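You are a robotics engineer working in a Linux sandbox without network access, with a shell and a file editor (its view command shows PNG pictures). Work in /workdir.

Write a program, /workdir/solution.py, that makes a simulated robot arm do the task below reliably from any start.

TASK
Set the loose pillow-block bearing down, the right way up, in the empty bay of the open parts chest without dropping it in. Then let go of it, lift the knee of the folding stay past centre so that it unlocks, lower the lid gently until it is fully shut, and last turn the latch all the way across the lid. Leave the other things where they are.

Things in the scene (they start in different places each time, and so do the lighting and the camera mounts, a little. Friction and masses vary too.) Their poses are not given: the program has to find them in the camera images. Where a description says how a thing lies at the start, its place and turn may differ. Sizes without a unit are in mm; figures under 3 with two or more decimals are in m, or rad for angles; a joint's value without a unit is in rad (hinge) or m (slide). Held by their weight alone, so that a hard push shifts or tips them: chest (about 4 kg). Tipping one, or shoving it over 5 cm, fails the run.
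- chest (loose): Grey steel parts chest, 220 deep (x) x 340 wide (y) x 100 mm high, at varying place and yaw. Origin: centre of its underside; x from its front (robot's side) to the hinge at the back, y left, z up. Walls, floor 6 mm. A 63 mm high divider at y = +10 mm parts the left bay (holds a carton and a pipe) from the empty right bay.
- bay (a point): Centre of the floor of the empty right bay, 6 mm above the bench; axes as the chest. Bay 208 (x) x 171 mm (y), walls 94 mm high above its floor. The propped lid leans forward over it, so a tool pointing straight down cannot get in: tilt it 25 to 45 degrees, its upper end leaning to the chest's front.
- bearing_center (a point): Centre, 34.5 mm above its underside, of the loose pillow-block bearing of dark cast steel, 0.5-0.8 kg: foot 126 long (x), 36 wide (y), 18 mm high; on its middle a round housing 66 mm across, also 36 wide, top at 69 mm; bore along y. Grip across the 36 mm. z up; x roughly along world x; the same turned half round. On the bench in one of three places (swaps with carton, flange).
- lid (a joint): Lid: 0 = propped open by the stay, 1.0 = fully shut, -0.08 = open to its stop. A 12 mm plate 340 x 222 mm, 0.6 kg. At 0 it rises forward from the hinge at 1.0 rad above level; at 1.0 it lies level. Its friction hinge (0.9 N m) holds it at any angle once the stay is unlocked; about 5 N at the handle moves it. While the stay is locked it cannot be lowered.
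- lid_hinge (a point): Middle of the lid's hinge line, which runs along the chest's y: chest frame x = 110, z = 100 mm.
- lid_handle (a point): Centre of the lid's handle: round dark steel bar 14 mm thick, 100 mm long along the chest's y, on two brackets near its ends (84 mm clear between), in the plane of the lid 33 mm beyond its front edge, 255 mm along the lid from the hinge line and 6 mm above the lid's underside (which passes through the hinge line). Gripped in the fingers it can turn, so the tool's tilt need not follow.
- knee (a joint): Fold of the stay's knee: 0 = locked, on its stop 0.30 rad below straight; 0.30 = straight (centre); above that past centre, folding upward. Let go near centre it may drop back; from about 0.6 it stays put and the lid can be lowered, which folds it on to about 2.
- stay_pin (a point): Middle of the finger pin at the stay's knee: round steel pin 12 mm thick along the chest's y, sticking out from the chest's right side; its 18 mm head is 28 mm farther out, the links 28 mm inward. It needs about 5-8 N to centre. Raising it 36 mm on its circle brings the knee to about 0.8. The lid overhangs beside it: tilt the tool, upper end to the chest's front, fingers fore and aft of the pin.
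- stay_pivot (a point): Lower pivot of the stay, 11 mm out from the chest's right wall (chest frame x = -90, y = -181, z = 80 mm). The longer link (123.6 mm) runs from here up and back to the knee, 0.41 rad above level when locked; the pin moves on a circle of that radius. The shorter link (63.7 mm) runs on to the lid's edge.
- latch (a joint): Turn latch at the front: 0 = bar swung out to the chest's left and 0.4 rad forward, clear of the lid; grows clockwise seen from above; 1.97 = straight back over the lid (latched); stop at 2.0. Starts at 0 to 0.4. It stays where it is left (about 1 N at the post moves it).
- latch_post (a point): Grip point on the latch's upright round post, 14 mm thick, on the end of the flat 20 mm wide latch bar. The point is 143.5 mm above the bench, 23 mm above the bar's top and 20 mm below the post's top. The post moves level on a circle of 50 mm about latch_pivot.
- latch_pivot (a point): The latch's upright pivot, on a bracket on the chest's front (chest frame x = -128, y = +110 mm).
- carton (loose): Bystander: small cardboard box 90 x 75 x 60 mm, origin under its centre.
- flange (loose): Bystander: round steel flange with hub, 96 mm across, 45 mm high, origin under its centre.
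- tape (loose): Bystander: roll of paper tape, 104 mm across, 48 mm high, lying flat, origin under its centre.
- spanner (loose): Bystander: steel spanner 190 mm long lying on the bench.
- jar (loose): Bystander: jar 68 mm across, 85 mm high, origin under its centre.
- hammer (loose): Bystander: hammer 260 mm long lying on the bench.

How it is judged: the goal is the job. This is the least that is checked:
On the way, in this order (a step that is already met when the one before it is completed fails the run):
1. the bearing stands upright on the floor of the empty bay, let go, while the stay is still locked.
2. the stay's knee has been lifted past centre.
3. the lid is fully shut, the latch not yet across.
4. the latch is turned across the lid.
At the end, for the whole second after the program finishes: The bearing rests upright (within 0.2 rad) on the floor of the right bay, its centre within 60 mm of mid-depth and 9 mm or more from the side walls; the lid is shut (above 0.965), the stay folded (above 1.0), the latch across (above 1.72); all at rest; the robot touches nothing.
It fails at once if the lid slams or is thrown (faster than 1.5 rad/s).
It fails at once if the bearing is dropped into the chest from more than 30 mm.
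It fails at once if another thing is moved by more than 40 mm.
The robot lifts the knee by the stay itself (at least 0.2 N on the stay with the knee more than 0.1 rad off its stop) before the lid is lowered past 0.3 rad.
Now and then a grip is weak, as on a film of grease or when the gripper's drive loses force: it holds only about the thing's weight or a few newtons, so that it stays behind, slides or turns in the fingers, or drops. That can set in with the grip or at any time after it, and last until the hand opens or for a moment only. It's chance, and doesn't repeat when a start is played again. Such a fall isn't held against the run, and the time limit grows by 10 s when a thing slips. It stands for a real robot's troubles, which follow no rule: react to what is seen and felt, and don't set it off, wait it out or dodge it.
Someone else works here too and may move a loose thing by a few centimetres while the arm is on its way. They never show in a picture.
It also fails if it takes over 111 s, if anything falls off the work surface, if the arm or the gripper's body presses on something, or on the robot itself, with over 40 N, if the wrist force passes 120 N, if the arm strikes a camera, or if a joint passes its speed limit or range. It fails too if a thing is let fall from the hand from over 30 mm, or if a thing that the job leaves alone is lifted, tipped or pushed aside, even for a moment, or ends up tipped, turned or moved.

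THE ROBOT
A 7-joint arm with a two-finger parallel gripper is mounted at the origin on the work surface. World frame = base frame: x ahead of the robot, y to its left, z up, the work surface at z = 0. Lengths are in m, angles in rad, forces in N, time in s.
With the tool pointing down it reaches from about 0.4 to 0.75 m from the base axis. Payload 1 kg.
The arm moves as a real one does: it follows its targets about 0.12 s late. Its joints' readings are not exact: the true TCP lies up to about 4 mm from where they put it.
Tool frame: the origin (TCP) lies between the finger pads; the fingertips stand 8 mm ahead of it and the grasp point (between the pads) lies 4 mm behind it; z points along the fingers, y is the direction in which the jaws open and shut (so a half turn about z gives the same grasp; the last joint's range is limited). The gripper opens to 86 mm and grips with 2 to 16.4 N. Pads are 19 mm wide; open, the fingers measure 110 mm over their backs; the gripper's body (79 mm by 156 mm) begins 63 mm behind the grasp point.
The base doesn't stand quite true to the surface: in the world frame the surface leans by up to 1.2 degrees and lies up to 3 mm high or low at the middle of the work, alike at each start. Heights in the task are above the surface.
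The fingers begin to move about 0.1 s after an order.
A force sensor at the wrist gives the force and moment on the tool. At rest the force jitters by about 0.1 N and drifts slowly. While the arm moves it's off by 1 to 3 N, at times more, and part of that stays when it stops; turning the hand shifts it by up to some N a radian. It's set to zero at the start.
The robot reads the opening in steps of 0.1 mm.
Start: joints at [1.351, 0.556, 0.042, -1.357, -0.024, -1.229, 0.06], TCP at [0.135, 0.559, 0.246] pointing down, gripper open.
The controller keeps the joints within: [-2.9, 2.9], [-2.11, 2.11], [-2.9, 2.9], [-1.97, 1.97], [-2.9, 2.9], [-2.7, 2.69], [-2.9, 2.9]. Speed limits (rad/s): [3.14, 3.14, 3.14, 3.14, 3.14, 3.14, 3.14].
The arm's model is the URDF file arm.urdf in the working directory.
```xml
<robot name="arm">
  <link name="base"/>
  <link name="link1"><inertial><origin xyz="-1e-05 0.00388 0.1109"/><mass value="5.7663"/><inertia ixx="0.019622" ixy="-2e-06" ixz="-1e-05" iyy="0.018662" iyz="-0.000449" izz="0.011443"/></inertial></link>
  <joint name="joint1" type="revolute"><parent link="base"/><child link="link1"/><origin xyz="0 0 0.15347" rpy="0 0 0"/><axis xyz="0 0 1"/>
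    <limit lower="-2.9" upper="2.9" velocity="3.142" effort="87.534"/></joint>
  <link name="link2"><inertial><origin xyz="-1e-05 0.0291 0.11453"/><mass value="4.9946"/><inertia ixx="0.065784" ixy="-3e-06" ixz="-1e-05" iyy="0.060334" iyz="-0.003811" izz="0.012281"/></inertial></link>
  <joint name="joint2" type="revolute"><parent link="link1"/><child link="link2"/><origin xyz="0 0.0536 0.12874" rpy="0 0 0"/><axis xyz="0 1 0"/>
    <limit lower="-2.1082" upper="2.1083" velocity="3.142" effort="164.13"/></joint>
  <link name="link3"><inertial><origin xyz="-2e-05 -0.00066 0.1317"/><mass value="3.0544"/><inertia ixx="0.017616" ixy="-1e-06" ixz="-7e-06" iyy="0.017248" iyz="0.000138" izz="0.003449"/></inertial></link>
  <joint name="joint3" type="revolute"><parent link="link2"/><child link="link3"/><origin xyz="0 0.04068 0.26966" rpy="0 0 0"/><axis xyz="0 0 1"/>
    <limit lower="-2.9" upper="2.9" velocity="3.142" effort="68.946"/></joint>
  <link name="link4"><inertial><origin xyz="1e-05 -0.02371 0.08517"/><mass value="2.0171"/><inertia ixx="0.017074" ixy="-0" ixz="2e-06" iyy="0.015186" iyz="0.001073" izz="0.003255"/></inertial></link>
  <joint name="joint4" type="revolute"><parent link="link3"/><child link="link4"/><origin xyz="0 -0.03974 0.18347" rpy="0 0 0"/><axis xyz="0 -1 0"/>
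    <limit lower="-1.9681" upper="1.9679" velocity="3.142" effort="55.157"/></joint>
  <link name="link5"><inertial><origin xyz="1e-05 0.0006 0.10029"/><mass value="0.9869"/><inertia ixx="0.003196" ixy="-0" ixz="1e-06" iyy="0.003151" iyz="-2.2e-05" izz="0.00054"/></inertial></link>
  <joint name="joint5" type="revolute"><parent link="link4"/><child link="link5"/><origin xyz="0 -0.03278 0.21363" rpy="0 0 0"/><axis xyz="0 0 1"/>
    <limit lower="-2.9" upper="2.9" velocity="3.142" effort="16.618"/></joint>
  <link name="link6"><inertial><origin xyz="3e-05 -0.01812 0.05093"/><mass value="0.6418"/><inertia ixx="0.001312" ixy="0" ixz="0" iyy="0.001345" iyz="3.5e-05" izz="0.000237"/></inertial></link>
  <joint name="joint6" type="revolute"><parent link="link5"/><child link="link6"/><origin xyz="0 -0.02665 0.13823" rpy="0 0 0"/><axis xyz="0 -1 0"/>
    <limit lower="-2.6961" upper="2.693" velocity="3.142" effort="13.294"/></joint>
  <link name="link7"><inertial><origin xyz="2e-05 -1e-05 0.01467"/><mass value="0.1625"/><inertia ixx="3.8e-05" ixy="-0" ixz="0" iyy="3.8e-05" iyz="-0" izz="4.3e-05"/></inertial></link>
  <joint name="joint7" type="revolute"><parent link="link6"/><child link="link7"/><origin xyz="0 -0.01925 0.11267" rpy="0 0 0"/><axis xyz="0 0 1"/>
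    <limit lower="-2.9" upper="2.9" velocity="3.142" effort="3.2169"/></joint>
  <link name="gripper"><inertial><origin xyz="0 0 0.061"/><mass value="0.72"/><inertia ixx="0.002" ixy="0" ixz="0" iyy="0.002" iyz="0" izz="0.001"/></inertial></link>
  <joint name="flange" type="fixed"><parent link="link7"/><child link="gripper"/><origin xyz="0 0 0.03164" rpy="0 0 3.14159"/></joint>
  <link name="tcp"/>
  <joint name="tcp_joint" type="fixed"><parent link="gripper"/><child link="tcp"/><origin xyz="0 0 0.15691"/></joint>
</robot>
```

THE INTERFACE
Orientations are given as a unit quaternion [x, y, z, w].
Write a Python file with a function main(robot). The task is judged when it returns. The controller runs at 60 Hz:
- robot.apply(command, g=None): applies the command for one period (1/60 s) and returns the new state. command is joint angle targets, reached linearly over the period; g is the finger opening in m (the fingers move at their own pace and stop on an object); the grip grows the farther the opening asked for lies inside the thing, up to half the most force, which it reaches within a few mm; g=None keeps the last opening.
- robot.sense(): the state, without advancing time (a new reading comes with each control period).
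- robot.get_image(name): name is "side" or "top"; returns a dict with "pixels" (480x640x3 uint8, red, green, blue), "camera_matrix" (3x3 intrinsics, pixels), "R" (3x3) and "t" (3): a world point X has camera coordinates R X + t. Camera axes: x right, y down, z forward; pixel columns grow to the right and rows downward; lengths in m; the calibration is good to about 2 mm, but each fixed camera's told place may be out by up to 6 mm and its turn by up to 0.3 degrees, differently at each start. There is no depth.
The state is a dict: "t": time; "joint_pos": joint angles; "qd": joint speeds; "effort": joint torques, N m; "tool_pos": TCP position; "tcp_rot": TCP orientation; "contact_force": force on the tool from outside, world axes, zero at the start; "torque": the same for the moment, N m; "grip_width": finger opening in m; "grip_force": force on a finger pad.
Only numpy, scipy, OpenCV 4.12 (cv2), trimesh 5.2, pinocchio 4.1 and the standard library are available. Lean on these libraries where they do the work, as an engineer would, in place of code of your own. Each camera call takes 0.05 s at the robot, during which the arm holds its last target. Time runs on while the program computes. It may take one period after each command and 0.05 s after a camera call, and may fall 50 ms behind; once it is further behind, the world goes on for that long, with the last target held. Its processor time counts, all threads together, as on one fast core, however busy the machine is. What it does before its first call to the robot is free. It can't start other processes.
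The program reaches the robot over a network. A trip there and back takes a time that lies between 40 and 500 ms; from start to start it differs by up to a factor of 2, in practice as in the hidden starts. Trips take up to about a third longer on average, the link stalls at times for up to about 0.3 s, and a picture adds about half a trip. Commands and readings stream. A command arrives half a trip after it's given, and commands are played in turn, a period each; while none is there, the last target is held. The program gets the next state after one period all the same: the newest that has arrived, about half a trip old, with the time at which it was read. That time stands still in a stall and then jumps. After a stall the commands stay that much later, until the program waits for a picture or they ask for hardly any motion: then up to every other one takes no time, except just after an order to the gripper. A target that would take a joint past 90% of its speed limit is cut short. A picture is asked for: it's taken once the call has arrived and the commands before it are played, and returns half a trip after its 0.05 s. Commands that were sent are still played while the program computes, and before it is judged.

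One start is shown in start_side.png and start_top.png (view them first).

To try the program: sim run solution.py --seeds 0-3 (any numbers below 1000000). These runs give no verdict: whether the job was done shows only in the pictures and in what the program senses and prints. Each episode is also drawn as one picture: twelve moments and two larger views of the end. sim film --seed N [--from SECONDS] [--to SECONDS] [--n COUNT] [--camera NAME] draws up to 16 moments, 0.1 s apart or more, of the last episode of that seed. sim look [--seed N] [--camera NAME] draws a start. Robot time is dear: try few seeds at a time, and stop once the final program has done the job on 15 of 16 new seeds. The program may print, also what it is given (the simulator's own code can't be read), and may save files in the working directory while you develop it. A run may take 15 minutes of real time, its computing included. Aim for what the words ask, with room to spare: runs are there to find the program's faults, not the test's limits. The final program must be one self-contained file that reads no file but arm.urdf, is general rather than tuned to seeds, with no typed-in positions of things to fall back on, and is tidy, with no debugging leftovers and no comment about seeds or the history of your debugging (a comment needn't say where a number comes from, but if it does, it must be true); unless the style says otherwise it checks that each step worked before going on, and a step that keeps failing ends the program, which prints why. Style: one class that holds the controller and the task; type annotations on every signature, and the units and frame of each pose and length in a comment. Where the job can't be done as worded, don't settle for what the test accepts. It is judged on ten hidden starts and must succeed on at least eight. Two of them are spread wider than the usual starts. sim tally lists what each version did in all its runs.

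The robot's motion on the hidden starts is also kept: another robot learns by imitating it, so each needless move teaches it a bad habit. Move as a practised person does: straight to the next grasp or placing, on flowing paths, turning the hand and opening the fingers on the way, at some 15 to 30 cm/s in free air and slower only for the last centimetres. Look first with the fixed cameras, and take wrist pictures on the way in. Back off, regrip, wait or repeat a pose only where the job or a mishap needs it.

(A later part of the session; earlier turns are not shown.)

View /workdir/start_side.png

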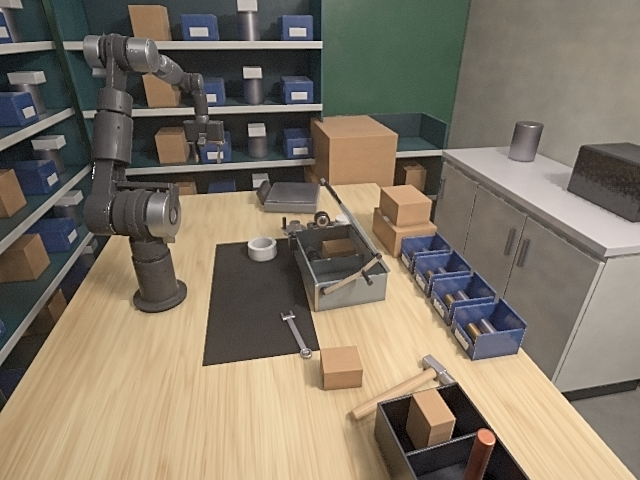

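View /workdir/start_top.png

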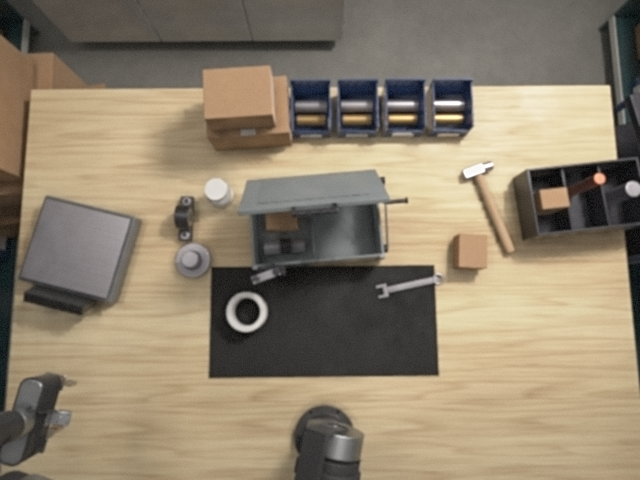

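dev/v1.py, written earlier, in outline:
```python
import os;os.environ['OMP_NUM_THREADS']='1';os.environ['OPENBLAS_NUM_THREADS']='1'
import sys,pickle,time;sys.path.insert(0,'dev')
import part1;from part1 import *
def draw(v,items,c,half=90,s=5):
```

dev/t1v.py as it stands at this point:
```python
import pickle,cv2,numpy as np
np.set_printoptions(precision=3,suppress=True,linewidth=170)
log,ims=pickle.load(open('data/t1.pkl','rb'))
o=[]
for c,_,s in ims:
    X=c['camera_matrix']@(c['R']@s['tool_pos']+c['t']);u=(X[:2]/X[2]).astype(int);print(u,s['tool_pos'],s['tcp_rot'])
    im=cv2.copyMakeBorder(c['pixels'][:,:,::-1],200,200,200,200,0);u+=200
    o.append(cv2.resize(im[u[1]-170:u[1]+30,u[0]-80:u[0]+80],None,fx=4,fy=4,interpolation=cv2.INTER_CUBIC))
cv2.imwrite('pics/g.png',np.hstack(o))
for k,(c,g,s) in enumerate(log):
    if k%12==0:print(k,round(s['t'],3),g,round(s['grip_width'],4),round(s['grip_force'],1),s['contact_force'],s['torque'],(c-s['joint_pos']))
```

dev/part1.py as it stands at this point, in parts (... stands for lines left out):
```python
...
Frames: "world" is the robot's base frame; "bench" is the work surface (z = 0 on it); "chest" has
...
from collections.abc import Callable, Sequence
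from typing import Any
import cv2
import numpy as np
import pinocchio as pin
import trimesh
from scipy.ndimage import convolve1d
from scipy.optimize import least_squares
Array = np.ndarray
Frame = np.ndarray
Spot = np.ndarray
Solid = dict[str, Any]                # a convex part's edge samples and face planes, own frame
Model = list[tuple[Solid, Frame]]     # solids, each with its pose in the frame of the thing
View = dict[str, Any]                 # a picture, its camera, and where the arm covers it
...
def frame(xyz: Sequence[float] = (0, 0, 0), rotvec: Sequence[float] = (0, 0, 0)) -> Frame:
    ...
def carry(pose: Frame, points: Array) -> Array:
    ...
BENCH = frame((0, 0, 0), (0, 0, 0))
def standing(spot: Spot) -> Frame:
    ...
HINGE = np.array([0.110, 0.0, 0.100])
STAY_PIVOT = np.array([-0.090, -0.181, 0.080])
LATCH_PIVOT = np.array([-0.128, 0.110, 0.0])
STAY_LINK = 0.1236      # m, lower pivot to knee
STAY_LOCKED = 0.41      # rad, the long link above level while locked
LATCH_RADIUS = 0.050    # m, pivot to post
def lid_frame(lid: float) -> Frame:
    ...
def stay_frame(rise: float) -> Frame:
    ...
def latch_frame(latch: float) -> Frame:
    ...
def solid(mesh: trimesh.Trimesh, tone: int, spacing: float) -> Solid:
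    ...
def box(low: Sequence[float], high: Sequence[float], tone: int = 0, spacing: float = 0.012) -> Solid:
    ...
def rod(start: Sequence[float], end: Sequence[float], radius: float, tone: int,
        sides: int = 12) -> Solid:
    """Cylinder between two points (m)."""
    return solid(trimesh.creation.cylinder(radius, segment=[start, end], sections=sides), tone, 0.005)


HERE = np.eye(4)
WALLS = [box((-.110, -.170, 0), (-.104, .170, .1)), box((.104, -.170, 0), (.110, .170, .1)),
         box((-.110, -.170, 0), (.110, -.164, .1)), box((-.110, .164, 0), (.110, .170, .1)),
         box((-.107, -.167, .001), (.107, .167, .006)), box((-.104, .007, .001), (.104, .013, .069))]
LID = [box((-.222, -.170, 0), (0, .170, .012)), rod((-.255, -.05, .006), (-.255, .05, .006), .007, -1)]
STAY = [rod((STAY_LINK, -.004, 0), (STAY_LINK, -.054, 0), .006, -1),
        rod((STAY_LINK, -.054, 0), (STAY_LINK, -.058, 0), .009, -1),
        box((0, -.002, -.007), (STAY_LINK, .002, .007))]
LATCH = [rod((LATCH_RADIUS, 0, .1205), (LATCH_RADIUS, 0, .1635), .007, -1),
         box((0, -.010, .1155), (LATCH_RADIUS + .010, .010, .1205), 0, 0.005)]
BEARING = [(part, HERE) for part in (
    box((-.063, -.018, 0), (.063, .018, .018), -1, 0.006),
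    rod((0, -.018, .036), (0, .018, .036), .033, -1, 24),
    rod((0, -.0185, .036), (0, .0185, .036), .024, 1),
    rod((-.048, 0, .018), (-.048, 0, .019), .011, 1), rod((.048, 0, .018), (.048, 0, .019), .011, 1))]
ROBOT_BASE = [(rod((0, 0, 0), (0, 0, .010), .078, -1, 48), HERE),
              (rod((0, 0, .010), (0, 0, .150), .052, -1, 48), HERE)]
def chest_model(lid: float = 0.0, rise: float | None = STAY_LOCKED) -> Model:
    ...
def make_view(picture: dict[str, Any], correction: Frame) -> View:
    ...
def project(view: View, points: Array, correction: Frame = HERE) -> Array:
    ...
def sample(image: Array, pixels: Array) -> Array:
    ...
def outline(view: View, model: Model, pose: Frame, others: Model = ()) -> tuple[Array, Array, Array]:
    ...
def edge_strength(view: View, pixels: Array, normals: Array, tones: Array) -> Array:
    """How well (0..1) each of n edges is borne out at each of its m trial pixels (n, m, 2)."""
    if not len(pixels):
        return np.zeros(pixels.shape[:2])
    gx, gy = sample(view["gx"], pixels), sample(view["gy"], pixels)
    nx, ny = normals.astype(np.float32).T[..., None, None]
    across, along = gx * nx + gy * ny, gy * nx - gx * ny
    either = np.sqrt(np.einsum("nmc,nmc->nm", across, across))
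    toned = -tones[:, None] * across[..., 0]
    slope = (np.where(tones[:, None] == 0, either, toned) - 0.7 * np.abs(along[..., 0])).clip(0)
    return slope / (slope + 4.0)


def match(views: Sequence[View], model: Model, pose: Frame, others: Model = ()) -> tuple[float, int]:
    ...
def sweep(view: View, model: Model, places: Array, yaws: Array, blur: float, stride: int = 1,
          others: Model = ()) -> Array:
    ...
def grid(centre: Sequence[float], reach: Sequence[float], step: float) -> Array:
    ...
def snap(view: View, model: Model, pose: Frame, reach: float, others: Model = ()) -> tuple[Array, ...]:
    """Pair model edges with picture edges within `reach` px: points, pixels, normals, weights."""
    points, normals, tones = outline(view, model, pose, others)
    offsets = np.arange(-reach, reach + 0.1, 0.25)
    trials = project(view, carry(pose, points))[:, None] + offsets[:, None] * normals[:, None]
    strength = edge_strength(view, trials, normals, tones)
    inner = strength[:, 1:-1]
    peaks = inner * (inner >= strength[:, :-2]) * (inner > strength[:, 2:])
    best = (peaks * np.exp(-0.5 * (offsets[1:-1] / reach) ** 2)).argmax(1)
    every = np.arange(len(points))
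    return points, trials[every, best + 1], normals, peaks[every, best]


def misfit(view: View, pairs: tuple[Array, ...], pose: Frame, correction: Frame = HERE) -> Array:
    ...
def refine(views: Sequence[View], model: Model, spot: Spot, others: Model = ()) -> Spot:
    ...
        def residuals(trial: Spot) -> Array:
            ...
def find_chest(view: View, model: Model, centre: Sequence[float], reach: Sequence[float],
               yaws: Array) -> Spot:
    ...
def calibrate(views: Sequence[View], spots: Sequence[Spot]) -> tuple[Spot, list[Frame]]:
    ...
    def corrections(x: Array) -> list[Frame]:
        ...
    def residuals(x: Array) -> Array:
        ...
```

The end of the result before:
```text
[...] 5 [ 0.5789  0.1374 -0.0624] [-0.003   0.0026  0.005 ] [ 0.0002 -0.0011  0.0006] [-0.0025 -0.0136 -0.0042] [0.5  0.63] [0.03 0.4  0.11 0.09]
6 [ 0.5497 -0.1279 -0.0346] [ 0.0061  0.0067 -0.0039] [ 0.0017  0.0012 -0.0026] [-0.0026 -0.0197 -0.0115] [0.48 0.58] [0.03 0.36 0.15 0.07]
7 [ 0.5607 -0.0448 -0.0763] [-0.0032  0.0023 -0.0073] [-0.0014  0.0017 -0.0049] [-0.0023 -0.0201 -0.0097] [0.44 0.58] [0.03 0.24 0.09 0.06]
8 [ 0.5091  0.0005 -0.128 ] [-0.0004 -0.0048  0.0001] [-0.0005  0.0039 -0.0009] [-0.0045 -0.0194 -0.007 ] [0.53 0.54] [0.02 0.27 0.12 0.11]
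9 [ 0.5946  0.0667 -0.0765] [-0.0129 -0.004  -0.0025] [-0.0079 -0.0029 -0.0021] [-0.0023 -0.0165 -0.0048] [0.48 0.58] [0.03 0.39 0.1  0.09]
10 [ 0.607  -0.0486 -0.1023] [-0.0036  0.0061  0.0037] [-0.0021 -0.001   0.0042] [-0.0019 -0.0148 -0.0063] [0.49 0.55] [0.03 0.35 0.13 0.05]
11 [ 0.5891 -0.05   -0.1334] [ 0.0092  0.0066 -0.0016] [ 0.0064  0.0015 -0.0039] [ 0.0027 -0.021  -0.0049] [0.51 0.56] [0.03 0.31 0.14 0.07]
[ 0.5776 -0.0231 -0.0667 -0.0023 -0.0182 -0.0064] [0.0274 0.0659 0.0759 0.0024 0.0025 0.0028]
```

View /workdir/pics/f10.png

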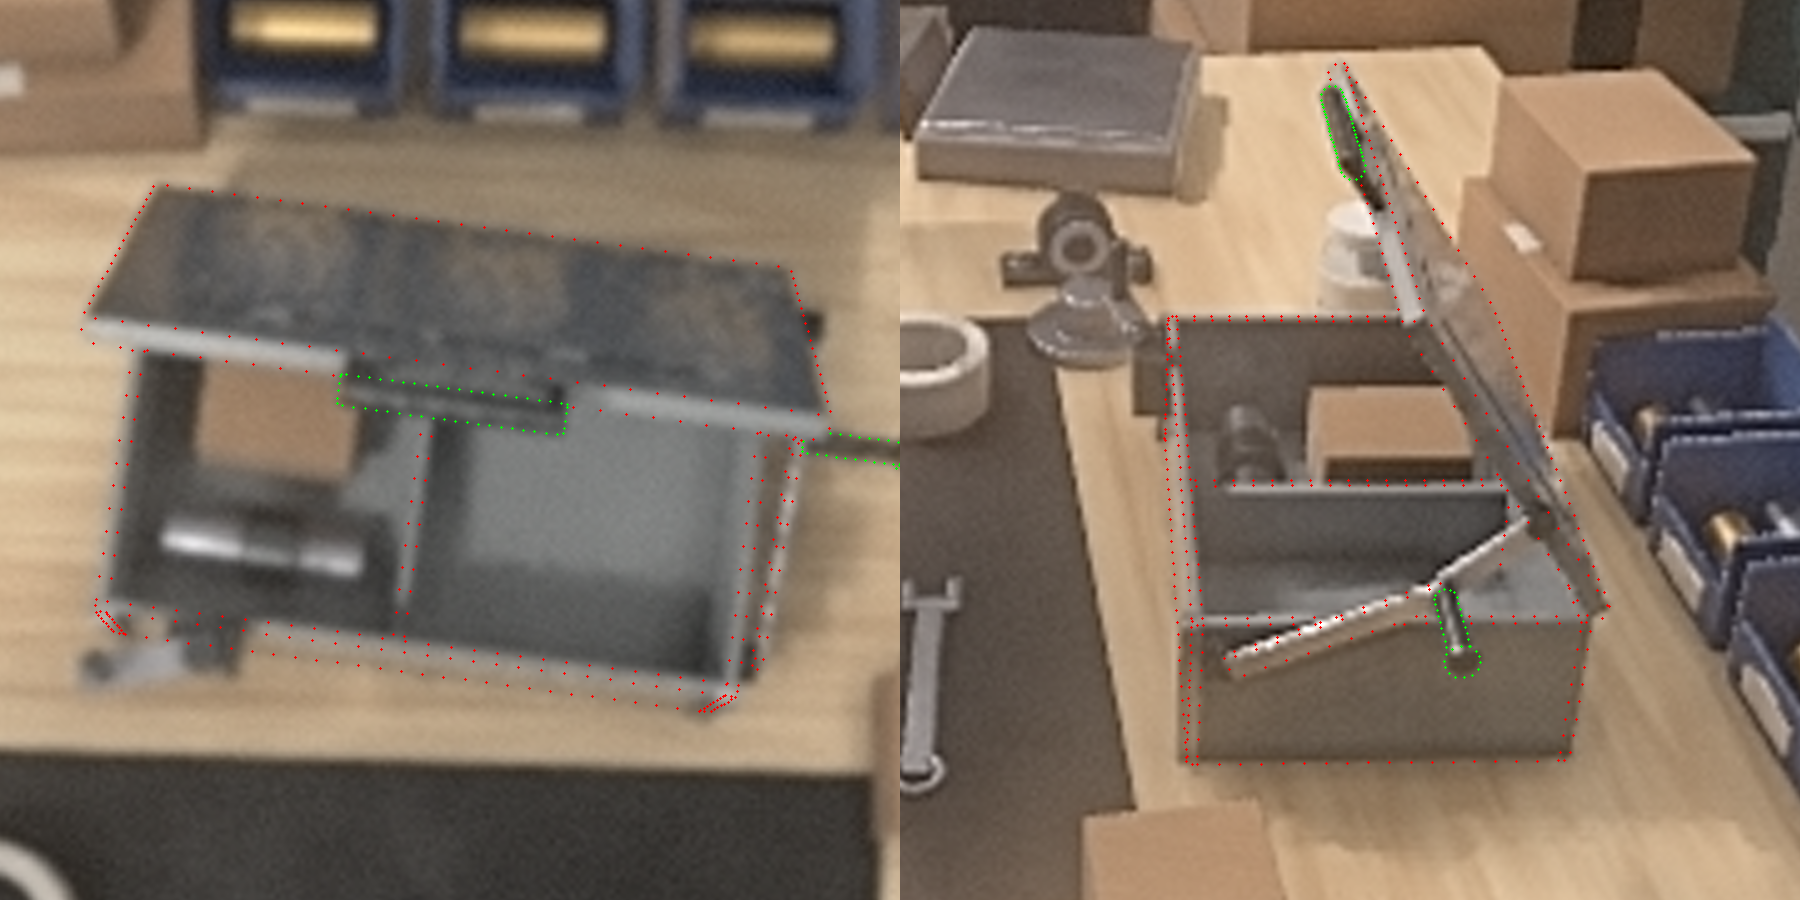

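```bash
cd /workdir; sed -i 's/^BENCH = .*/# The bench in the world frame: the mean of free chest fits in the pictures of many starts.\nBENCH = frame((0, 0, -0.0064), (-0.0182, -0.0064, 0))/; s/(.104, .013, .069)/(.104, .013, .065)/' dev/part1.py
cat >> dev/part1.py <<'E'


def find_bearing(views: Sequence[View], centre: Sequence[float], reach: Sequence[float], yaws: Array,
                 others: Model, model: Model = BEARING) -> tuple[Spot, float]:
    """Search the bench within `reach` of `centre` (m) for the bearing; gives its spot and match."""
    top = views[0]
    places = grid(centre, reach, 0.005)
    pixels = project(top, carry(BENCH, np.c_[places, np.full(len(places), 0.04)]))
    column, row = np.round(pixels).clip(0, (639, 479)).astype(int).T
    darkest = cv2.erode(top["lightness"], np.ones((7, 7)))[row, column]
    brightest = cv2.dilate(top["lightness"], np.ones((35, 35)))[row, column]
    places = places[(darkest < 0.6 * brightest) & (brightest - darkest > 20)]
    if not len(places):
        return np.zeros(3), 0.0
    soft = top | {key: cv2.GaussianBlur(top[key], (0, 0), 1.0) for key in ("gx", "gy")}
    strip = np.floor((places[:, 1] - places[:, 1].min()) / 0.3)
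    rows = np.vstack([sweep(soft, model, places[strip == s], yaws, 0, 3) for s in np.unique(strip)])
    found = []
    while len(rows) and len(found) < 4:
        spot = rows[rows[:, 0].argmax(), 1:]
        rows = rows[np.linalg.norm(rows[:, 1:3] - spot[:2], axis=1) > 0.02]
        near = sweep(top, model, grid(spot[:2], (0.006, 0.006), 0.002), spot[2] + np.array([-.07, 0, .07]), 0)
        spot = near[near[:, 0].argmax(), 1:]
        found.append((match([top], model, standing(spot), others)[0], spot))
    spot = refine(views, model, max(found, key=lambda f: f[0])[1], others)
    if DEBUG: print('   ',[(round(f[0],2),f[1].round(2).tolist()) for f in found],len(places))
    return spot, match(views, model, standing(spot), others)[0]


def find_joint(views: Sequence[View], parts: Sequence[Solid], joint: Callable[[float], Frame],
               values: Array, chest: Frame, others: Model) -> tuple[float, float]:
    """The joint value (rad) at which moving parts of the chest match best, and that match."""
    scores = [match(views, [(part, joint(value)) for part in parts], chest, others) for value in values]
    scores = [score * seen / (seen + 10) for score, seen in scores]
    return float(values[np.argmax(scores)]), max(scores)
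DEBUG=1
E
cat > dev/v2.py <<'E'
from v1 import *
ims=[];im2=[];FX=[];BR=[]
for i in range(12):
    V=load(i);m=chest_model()
    a=find_chest(V[0],m,(.58,0),(.16,.26),np.arange(-.48,.5,.08))
    b=find_chest(V[1],m,a[:2],(.024,.024),a[2:])
    s,fix=calibrate(V,[a,b])
    r=[]
    for v in V:
        p=snap(v,ROBOT_BASE,HERE,4)
        r.append(least_squares(lambda x:np.r_[misfit(v,p,frame((x[0],x[1],0))@np.diag([1+x[2],1+x[2],1,1]))],np.zeros(3),loss='soft_l1',f_scale=.5).x)
    BR.append(np.concatenate(r))
    V=[v|{'E':f@v['E']} for v,f in zip(V,fix)];FX.append([pin.log6(f).vector for f in fix])
    C=standing(s);oth=[(p,C@at) for p,at in m]
    t=time.time();bs,sc=find_bearing(V,(.55,0),(.25,.7),np.arange(-.75,.76,.15),oth);t1=time.time()
    la=find_joint(V,LATCH,latch_frame,np.arange(-.1,.6,.04),C,oth)
    rel=carry(np.linalg.inv(C),standing(bs)[:3,3])
    print(i,s,b-a,'B',bs,round(sc,2),'rel',rel[:2].round(3),round(bs[2]-s[2],2),[np.round(match([v],BEARING,standing(bs),oth),2).tolist() for v in V],np.round(la,2),round(t1-t,2),round(time.time()-t1,2))
    ims.append(np.hstack([draw(v,[(BEARING,standing(bs),oth)],(*bs[:2],.03),32,5) for v in V]))
    im2.append(np.hstack([draw(v,[([(p,latch_frame(la[0])) for p in LATCH],C,oth)],carry(C,(-.13,.14,.13)),20,8) for v in V]))
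print(np.mean(FX,0),np.std(FX,0));print(np.mean(BR,0),np.std(BR,0))
cv2.imwrite('pics/g.png',np.vstack([np.hstack(ims[i:i+3]) for i in range(0,12,3)]))
cv2.imwrite('pics/h.png',np.vstack([np.hstack(im2[i:i+3]) for i in range(0,12,3)]))
E
python dev/v2.py
```

View /workdir/pics/g.png

View /workdir/pics/h.png

```text
    [(0.35, [0.38, 0.13, -0.68]), (0.47, [0.54, 0.46, 0.0]), (0.35, [0.61, 0.13, -0.07]), (0.19, [0.59, 0.13, 0.0])] 9492
0 [ 0.5901 -0.0264 -0.0449] [-0.006  -0.0016  0.0021] B [ 0.5359  0.4576 -0.034 ] 0.49 rel [-0.076  0.481] 0.01 [[0.47, 150.0], [0.52, 153.0]] [0.06 0.49] 0.74 0.04
    [(0.43, [0.38, 0.2, -0.3]), (0.47, [0.51, 0.36, -0.3]), (0.34, [0.41, 0.28, -0.07]), (0.18, [0.56, 0.14, 0.15])] 9277
1 [ 0.5883 -0.009   0.1351] [ 0.0064 -0.0136  0.0007] B [ 0.5105  0.3632 -0.3031] 0.49 rel [-0.027  0.379] -0.44 [[0.47, 151.0], [0.51, 144.0]] [0.26 0.55] 0.61 0.05
    [(0.53, [0.54, 0.43, -0.38]), (0.35, [0.33, 0.18, -0.6]), (0.32, [0.34, 0.19, -0.23]), (0.27, [0.53, -0.1, -0.08])] 9535
2 [ 0.5889 -0.0958 -0.1274] [0.0026 0.0065 0.0003] B [ 0.5421  0.4296 -0.3453] 0.54 rel [-0.113  0.515] -0.22 [[0.52, 151.0], [0.56, 151.0]] [0.34 0.57] 0.66 0.08
    [(0.44, [0.52, -0.32, 0.07]), (0.39, [0.35, 0.18, -0.38]), (0.32, [0.36, 0.2, -0.82]), (0.29, [0.37, 0.27, 0.23])] 9469
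3 [ 0.5478 -0.0383  0.0207] [ 0.0003 -0.0003 -0.0095] B [ 0.5249 -0.3219  0.0425] 0.54 rel [-0.029 -0.283] 0.02 [[0.45, 151.0], [0.64, 146.0]] [0.38 0.52] 0.69 0.04
    [(0.48, [0.49, 0.39, -0.45]), (0.41, [0.36, 0.18, -0.38]), (0.28, [0.47, 0.4, -0.37]), (0.29, [0.52, 0.38, -0.45])] 9647
4 [ 0.6101 -0.0378 -0.1297] [ 0.0005 -0.0056 -0.0004] B [ 0.4925  0.3892 -0.4278] 0.49 rel [-0.172  0.408] -0.3 [[0.48, 151.0], [0.51, 147.0]] [0.26 0.51] 0.66 0.06
    [(0.39, [0.37, 0.2, -0.23]), (0.49, [0.49, 0.47, -0.22]), (0.33, [0.6, 0.3, -0.07]), (0.21, [0.55, 0.13, -0.07])] 9596
5 [ 0.5808  0.1354 -0.0659] [-0.0017  0.0103  0.0051] B [ 0.4888  0.4706 -0.2023] 0.45 rel [-0.114  0.328] -0.14 [[0.49, 151.0], [0.4, 103.0]] [0.18 0.59] 0.67 0.06
    [(0.31, [0.34, 0.18, -0.75]), (0.4, [0.58, 0.35, 0.38]), (0.25, [0.6, 0.36, 0.37]), (0.24, [0.34, 0.65, -0.75])] 7531
6 [ 0.5518 -0.1284 -0.0436] [ 0.0059  0.0074 -0.0071] B [0.5808 0.3529 0.4122] 0.5 rel [0.008 0.482] 0.46 [[0.38, 151.0], [0.64, 134.0]] [0.34 0.59] 0.54 0.03
    [(0.42, [0.38, 0.21, -0.23]), (0.33, [0.44, -0.28, 0.45]), (0.28, [0.68, -0.61, 0.08]), (0.26, [0.6, 0.29, -0.3])] 9284
7 [ 0.56   -0.0442 -0.0853] [-0.0021  0.0046 -0.0073] B [ 0.3806  0.2079 -0.22  ] 0.32 rel [-0.2    0.236] -0.13 [[0.44, 151.0], [0.19, 153.0]] [0.26 0.55] 0.63 0.04
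    [(0.36, [0.33, 0.13, -0.38]), (0.4, [0.51, 0.3, -0.38]), (0.3, [0.36, 0.21, -0.08]), (0.26, [0.38, -0.18, -0.08])] 8568
8 [ 0.5105  0.0022 -0.1372] [-0.0001 -0.0008 -0.0004] B [ 0.507   0.2967 -0.3582] 0.47 rel [-0.044  0.291] -0.22 [[0.41, 151.0], [0.77, 34.0]] [0.34 0.49] 0.63 0.06
    [(0.51, [0.52, -0.33, -0.15]), (0.39, [0.39, 0.17, -0.67]), (0.41, [0.62, 0.22, -0.22]), (0.33, [0.41, 0.25, 0.07])] 9633
9 [ 0.5878  0.0624 -0.0845] [-0.0125  0.0025  0.0018] B [ 0.5221 -0.3308 -0.1807] 0.57 rel [-0.032 -0.397] -0.1 [[0.51, 150.0], [0.64, 151.0]] [0.06 0.53] 0.64 0.08
    [(0.34, [0.34, 0.19, 0.07]), (0.35, [0.64, 0.1, -0.08]), (0.38, [0.48, 0.37, 0.0]), (0.29, [0.51, 0.36, -0.38])] 9746
10 [ 0.607  -0.0526 -0.1079] [-0.0028  0.009   0.0007] B [0.4799 0.3716 0.011 ] 0.41 rel [-0.172  0.408] 0.12 [[0.38, 151.0], [0.44, 151.0]] [0.1  0.43] 0.74 0.06
    [(0.44, [0.4, 0.17, -0.45]), (0.35, [0.48, -0.26, 0.37]), (0.37, [0.45, -0.28, 0.08]), (0.26, [0.59, -0.2, -0.08])] 8912
11 [ 0.5959 -0.0492 -0.1402] [0.0093 0.0081 0.0022] B [ 0.3995  0.1748 -0.5637] 0.29 rel [-0.226  0.194] -0.42 [[0.41, 151.0], [0.15, 144.0]] [0.18 0.53] 0.63 0.06
[[ 0.0005 -0.0011  0.0011  0.0003 -0.0003  0.0015]
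 [ 0.0008 -0.0011 -0.002  -0.0003 -0.0003 -0.0037]] [[0.0019 0.0032 0.0018 0.0011 0.001  0.0011]
 [0.002  0.0018 0.0034 0.0013 0.0015 0.0019]]
[ 0.0004  0.0002  0.0203  0.0005 -0.0028  0.0062] [0.0031 0.0029 0.0078 0.0043 0.0048 0.0069]
```

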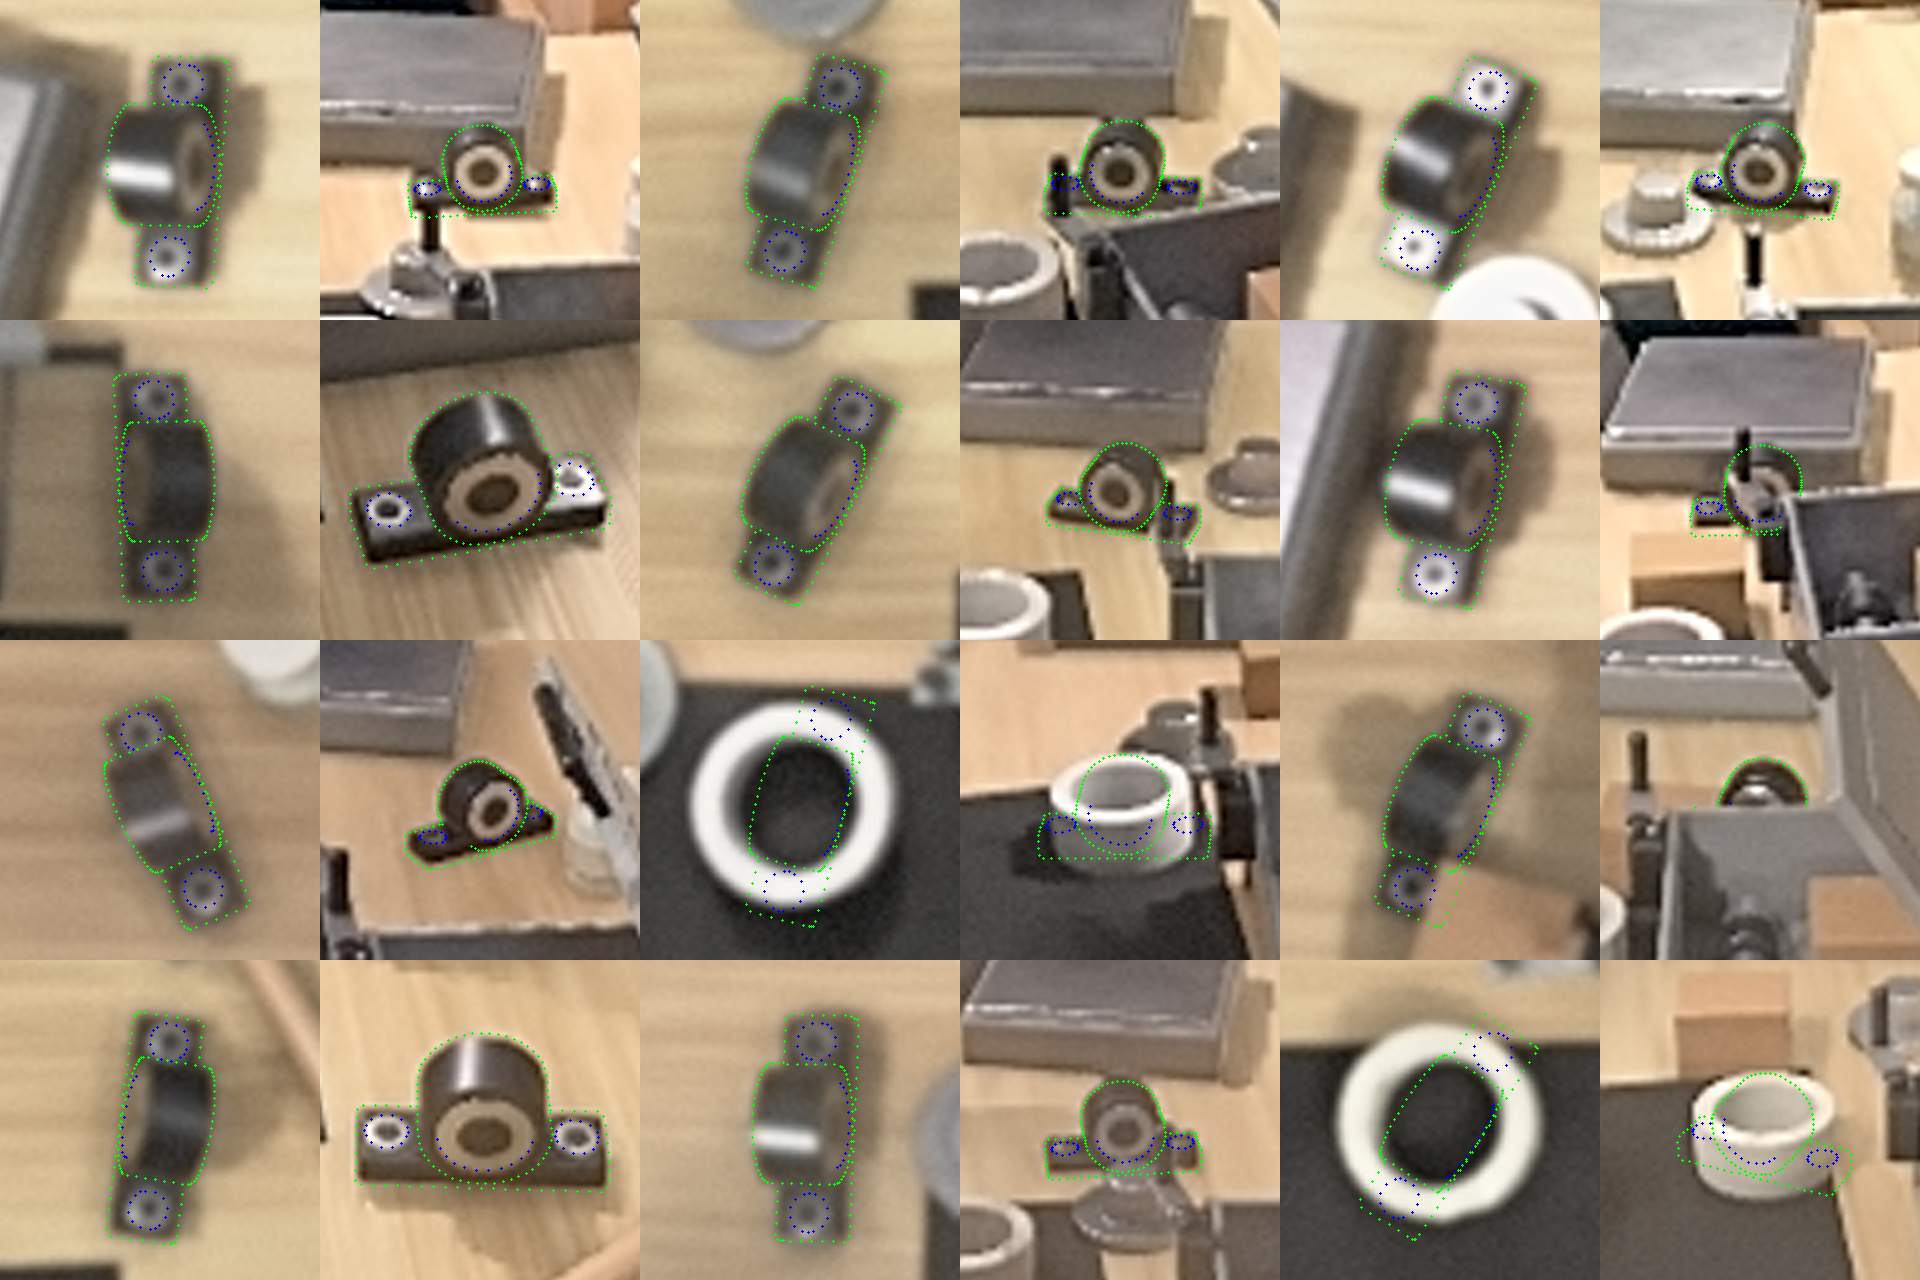

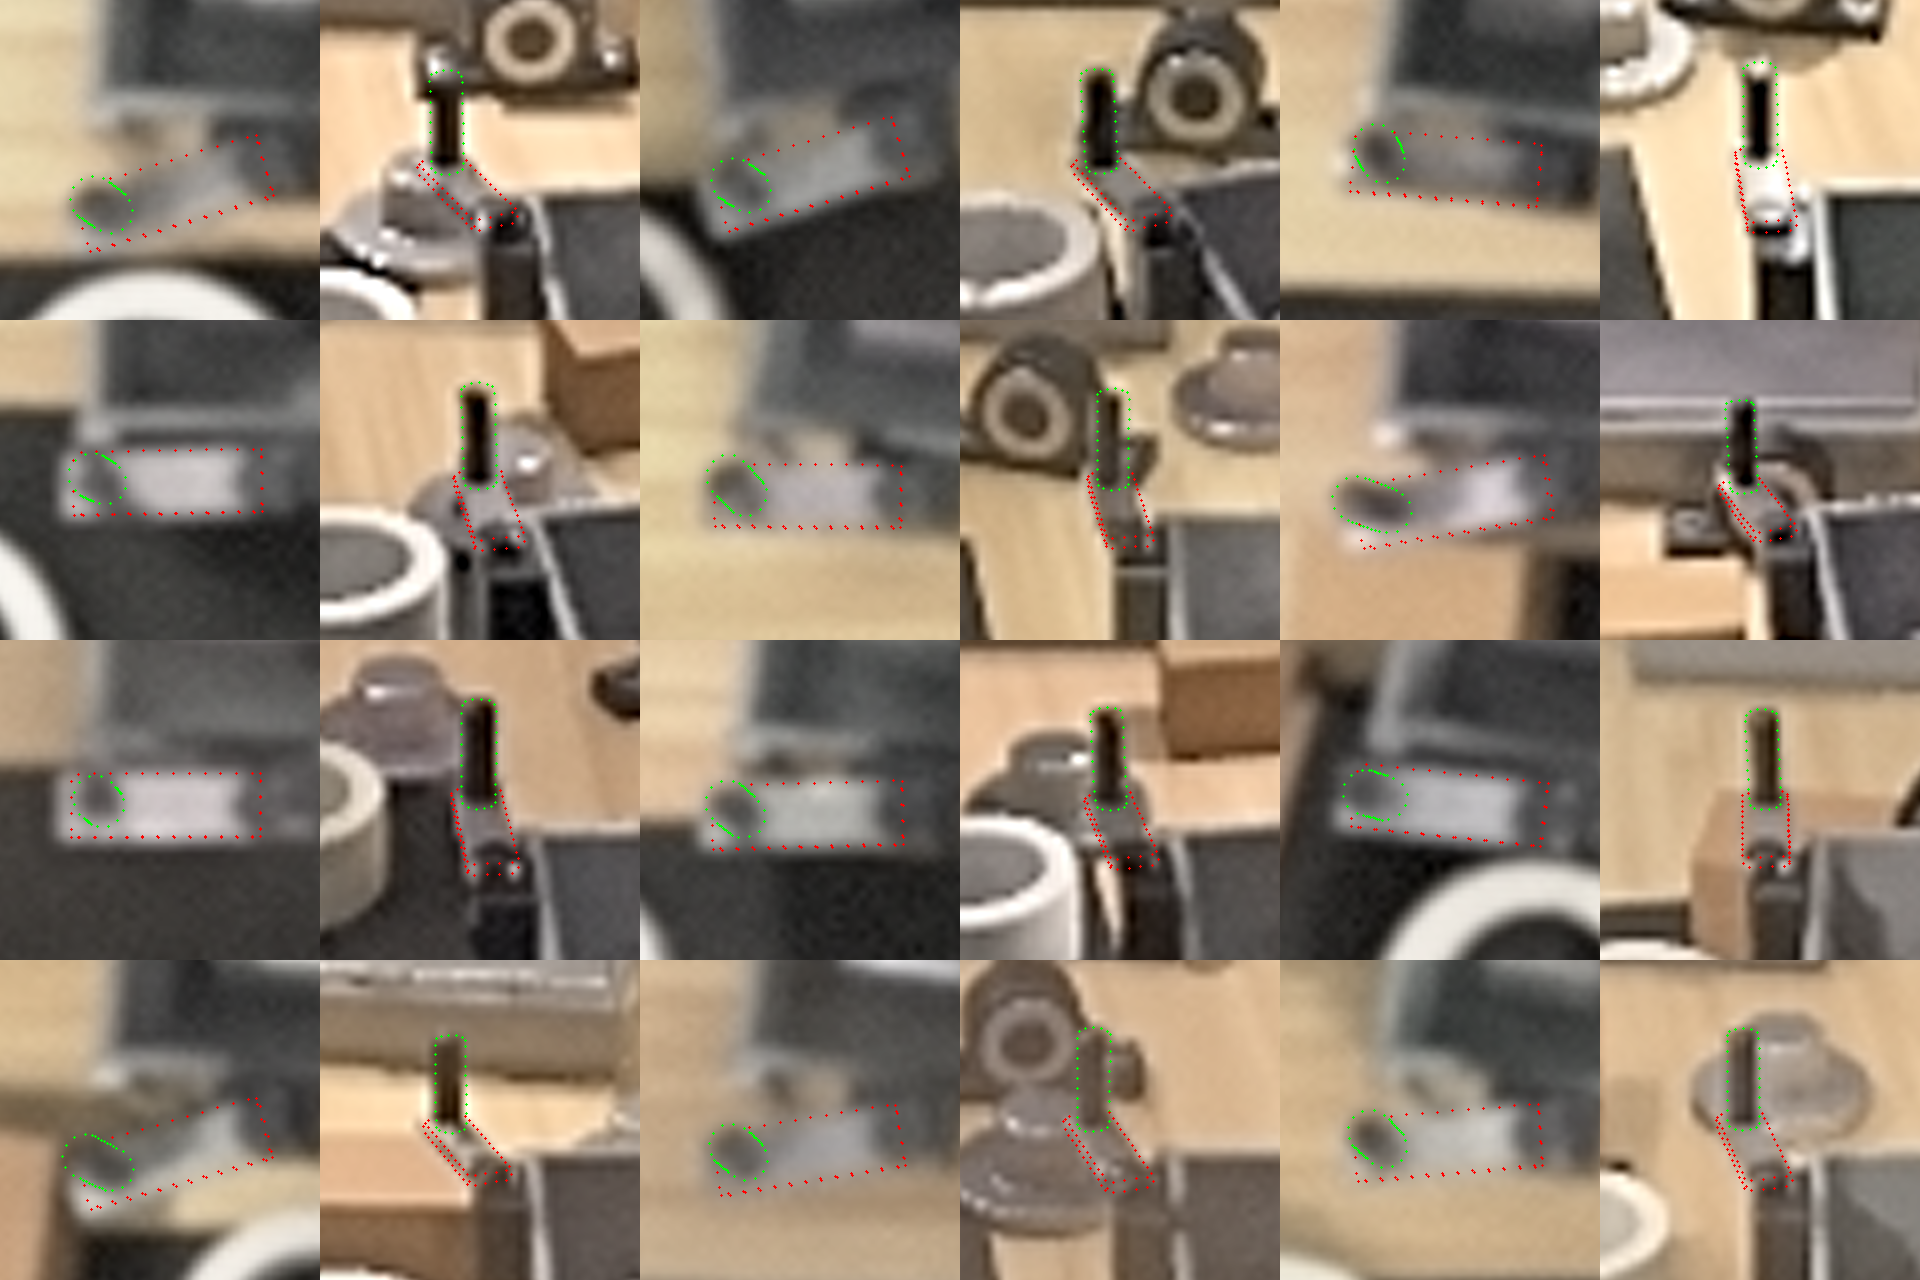

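```bash
cd /workdir; python - <<'E'
s=open('dev/part1.py').read()
s=s.replace('''    toned = -tones[:, None] * across[..., 0]
    slope = (np.where(tones[:, None] == 0, either, toned) - 0.7 * np.abs(along[..., 0])).clip(0)
    return slope / (slope + 4.0)''','''    slope = np.where(tones[:, None] == 0, either, -tones[:, None].astype(np.float32) * across[..., 0])
    size = (np.abs(slope) - 0.7 * np.abs(along[..., 0])).clip(0)
    return np.sign(slope) * size / (size + 3.0)''').replace("How well (0..1) each","How well (-1..1) each")
s=s.replace("peaks = inner * (","peaks = inner.clip(0) * (")
s=s.replace("len(found) < 4","len(found) < 6").replace("match([top], model, standing(spot), others)[0], spot","match(views, model, standing(spot), others)[0], spot")
s=s.replace("(brightest - darkest > 20)]","(brightest - darkest > 20) & (highest < 0.9 * brightest)]") if 0 else s
open('dev/part1.py','w').write(s)
E
python dev/v2.py | cut -c1-220
cat > dev/v3.py <<'E'
from v1 import *
for j in (0,1):
  R=[]
  for i in range(12):
    v=load(i)[j];x=np.zeros(6)
    def res(x,ps):
        d=frame(x[:3]);lean=frame(rotvec=(0,x[5],0))
        return np.r_[misfit(v,ps[0],d@np.diag([1+x[3],1+x[3],1,1])),misfit(v,ps[1],d@lean@np.diag([1+x[4],1+x[4],1,1])),x/[.01,.01,.0001,.1,.1,.05]]
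    for r in (4,2):
        ps=[snap(v,[ROBOT_BASE[k]],frame(x[:3]),r,[(ROBOT_BASE[1-k][0],frame(x[:3]))]) for k in (0,1)]
        x=least_squares(res,x,args=(ps,),loss='soft_l1',f_scale=.5).x
    R.append(x)
  print(np.mean(R,0),np.std(R,0))
E
python dev/v3.py
```

```text
    [(0.52, [0.54, 0.46, 0.0]), (0.24, [0.39, 0.14, -0.22]), (0.14, [0.61, 0.13, -0.08]), (0.17, [0.56, -0.62, 0.15]), (0.31, [0.56, 0.44, -0.67]), (0.28, [0.5, 0.09, -0.15])] 9506
0 [ 0.5899 -0.0263 -0.0448] [-0.0059 -0.0016  0.002 ] B [ 0.5357  0.4577 -0.0372] 0.53 rel [-0.076  0.481] 0.01 [[0.51, 150.0], [0.54, 153.0]] [0.06 0.54] 0.77 0.09
    [(0.33, [0.38, 0.2, -0.37]), (0.51, [0.51, 0.36, -0.3]), (0.24, [0.41, 0.28, -0.07]), (0.29, [0.54, 0.36, -0.3]), (0.22, [0.38, 0.28, 0.08]), (0.18, [0.68, -0.61, 0.15])] 9278
1 [ 0.5882 -0.0089  0.1354] [ 0.0064 -0.0135  0.0014] B [ 0.5104  0.3632 -0.3037] 0.51 rel [-0.027  0.379] -0.44 [[0.5, 151.0], [0.52, 144.0]] [0.26 0.6 ] 0.65 0.06
    [(0.57, [0.54, 0.43, -0.38]), (0.27, [0.34, 0.19, -0.37]), (0.18, [0.57, -0.62, 0.08]), (0.19, [0.53, -0.1, -0.08]), (0.18, [0.68, -0.61, 0.08]), (0.28, [0.57, 0.41, -0.75])] 9553
2 [ 0.5886 -0.0955 -0.1267] [0.0026 0.0066 0.001 ] B [ 0.5418  0.4296 -0.3427] 0.56 rel [-0.113  0.515] -0.22 [[0.55, 151.0], [0.57, 151.0]] [0.34 0.61] 0.64 0.06
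    [(0.58, [0.52, -0.32, 0.07]), (0.29, [0.36, 0.2, -0.68]), (0.18, [0.37, 0.27, 0.23]), (0.18, [0.68, -0.61, 0.07]), (0.16, [0.57, -0.62, 0.15]), (0.24, [0.35, 0.19, -0.68])] 9468
3 [ 0.5478 -0.0383  0.0206] [ 0.0004 -0.0001 -0.0094] B [ 0.5249 -0.3221  0.0422] 0.58 rel [-0.029 -0.283] 0.02 [[0.49, 151.0], [0.68, 146.0]] [0.38 0.57] 0.66 0.06
    [(0.53, [0.49, 0.39, -0.45]), (0.27, [0.36, 0.19, -0.67]), (0.28, [0.47, 0.4, -0.37]), (0.16, [0.68, -0.61, 0.15]), (0.25, [0.52, 0.38, -0.38]), (0.14, [0.67, -0.57, 0.15])] 9645
4 [ 0.6099 -0.0378 -0.1299] [ 0.0006 -0.0055 -0.0001] B [ 0.4923  0.3892 -0.4285] 0.52 rel [-0.172  0.408] -0.3 [[0.52, 151.0], [0.51, 147.0]] [0.26 0.56] 0.7 0.06
    [(0.27, [0.37, 0.2, -0.38]), (0.45, [0.49, 0.47, -0.22]), (0.18, [0.6, 0.3, -0.07]), (0.29, [0.52, 0.45, -0.23]), (0.06, [0.55, 0.13, -0.08]), (0.25, [0.41, 0.26, -0.37])] 9600
5 [ 0.5807  0.1355 -0.0656] [-0.0018  0.0104  0.007 ] B [ 0.4888  0.4705 -0.2018] 0.46 rel [-0.114  0.328] -0.14 [[0.53, 151.0], [0.36, 103.0]] [0.18 0.65] 0.79 0.06
    [(0.53, [0.58, 0.35, 0.38]), (0.26, [0.35, 0.18, -0.53]), (0.18, [0.4, -0.28, 0.0]), (0.03, [0.52, -0.3, -0.23]), (0.26, [0.62, 0.36, -0.15]), (0.14, [0.67, -0.57, 0.07])] 7533
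6 [ 0.5519 -0.1285 -0.0436] [ 0.0059  0.0074 -0.0069] B [0.5806 0.3528 0.412 ] 0.53 rel [0.008 0.482] 0.46 [[0.43, 151.0], [0.65, 134.0]] [0.34 0.63] 0.58 0.06
    [(0.3, [0.38, 0.21, -0.08]), (0.36, [0.44, -0.28, 0.45]), (0.17, [0.68, -0.61, 0.08]), (0.16, [0.57, -0.62, 0.22]), (0.15, [0.67, -0.57, 0.15]), (0.14, [0.41, 0.21, 0.07])] 9285
7 [ 0.5602 -0.0443 -0.0851] [-0.0021  0.0046 -0.008 ] B [ 0.4414 -0.2814  0.4567] 0.37 rel [-0.098 -0.246] 0.54 [[0.36, 151.0], [0.37, 142.0]] [0.26 0.6 ] 0.73 0.05
    [(0.5, [0.51, 0.3, -0.38]), (0.2, [0.33, 0.13, -0.38]), (0.17, [0.38, -0.18, -0.08]), (0.17, [0.38, -0.28, -0.15]), (0.15, [0.55, -0.63, 0.6]), (0.18, [0.48, -0.14, -0.15])] 8569
8 [ 0.5106  0.0022 -0.1372] [-0.0001 -0.0008  0.    ] B [ 0.5069  0.2969 -0.3539] 0.51 rel [-0.044  0.291] -0.22 [[0.44, 151.0], [0.81, 34.0]] [0.34 0.53] 0.64 0.04
    [(0.61, [0.52, -0.33, -0.15]), (0.23, [0.4, 0.18, -0.52]), (0.14, [0.62, 0.22, -0.07]), (0.16, [0.59, 0.05, -0.15]), (0.24, [0.41, 0.25, 0.07]), (0.25, [0.49, -0.32, -0.15])] 9639
9 [ 0.5878  0.0626 -0.0839] [-0.0125  0.0026  0.0019] B [ 0.5221 -0.3306 -0.1804] 0.62 rel [-0.032 -0.397] -0.1 [[0.55, 150.0], [0.69, 151.0]] [0.06 0.58] 0.57 0.09
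    [(0.26, [0.34, 0.19, 0.0]), (0.44, [0.48, 0.37, 0.0]), (0.23, [0.51, 0.36, -0.45]), (0.12, [0.64, 0.1, -0.08]), (0.16, [0.68, -0.61, 0.0]), (0.04, [0.61, 0.1, -0.08])] 9749
10 [ 0.6071 -0.0526 -0.108 ] [-0.0028  0.009   0.0008] B [0.4799 0.3715 0.0108] 0.44 rel [-0.172  0.408] 0.12 [[0.42, 151.0], [0.47, 151.0]] [0.1  0.49] 0.7 0.07
    [(0.26, [0.4, 0.18, -0.52]), (0.26, [0.48, -0.27, 0.15]), (0.38, [0.45, -0.28, 0.08]), (0.29, [0.59, -0.2, -0.08]), (0.17, [0.68, -0.61, 0.08]), (0.21, [0.39, -0.28, 0.08])] 8909
11 [ 0.5958 -0.0492 -0.1402] [0.0093 0.0079 0.0022] B [ 0.4468 -0.2752  0.0646] 0.39 rel [-0.116 -0.245] 0.2 [[0.37, 151.0], [0.42, 151.0]] [0.18 0.59] 0.69 0.05
[[ 0.0006 -0.0011  0.0011  0.0003 -0.0003  0.0015]
 [ 0.0008 -0.0012 -0.002  -0.0004 -0.0003 -0.0037]] [[0.0019 0.0032 0.0018 0.0012 0.001  0.0012]
 [0.0021 0.0018 0.0034 0.0013 0.0015 0.002 ]]
[ 0.0004  0.0001  0.0208  0.0005 -0.0028  0.0062] [0.0031 0.0029 0.008  0.0043 0.0048 0.007 ]
[0.0004 0.0006 0.     0.016  0.0098 0.0006] [0.0035 0.0033 0.     0.0062 0.0226 0.0073]
[ 0.0004 -0.0027  0.      0.0132 -0.0041  0.0003] [0.0044 0.0049 0.     0.006  0.0072 0.0037]
```

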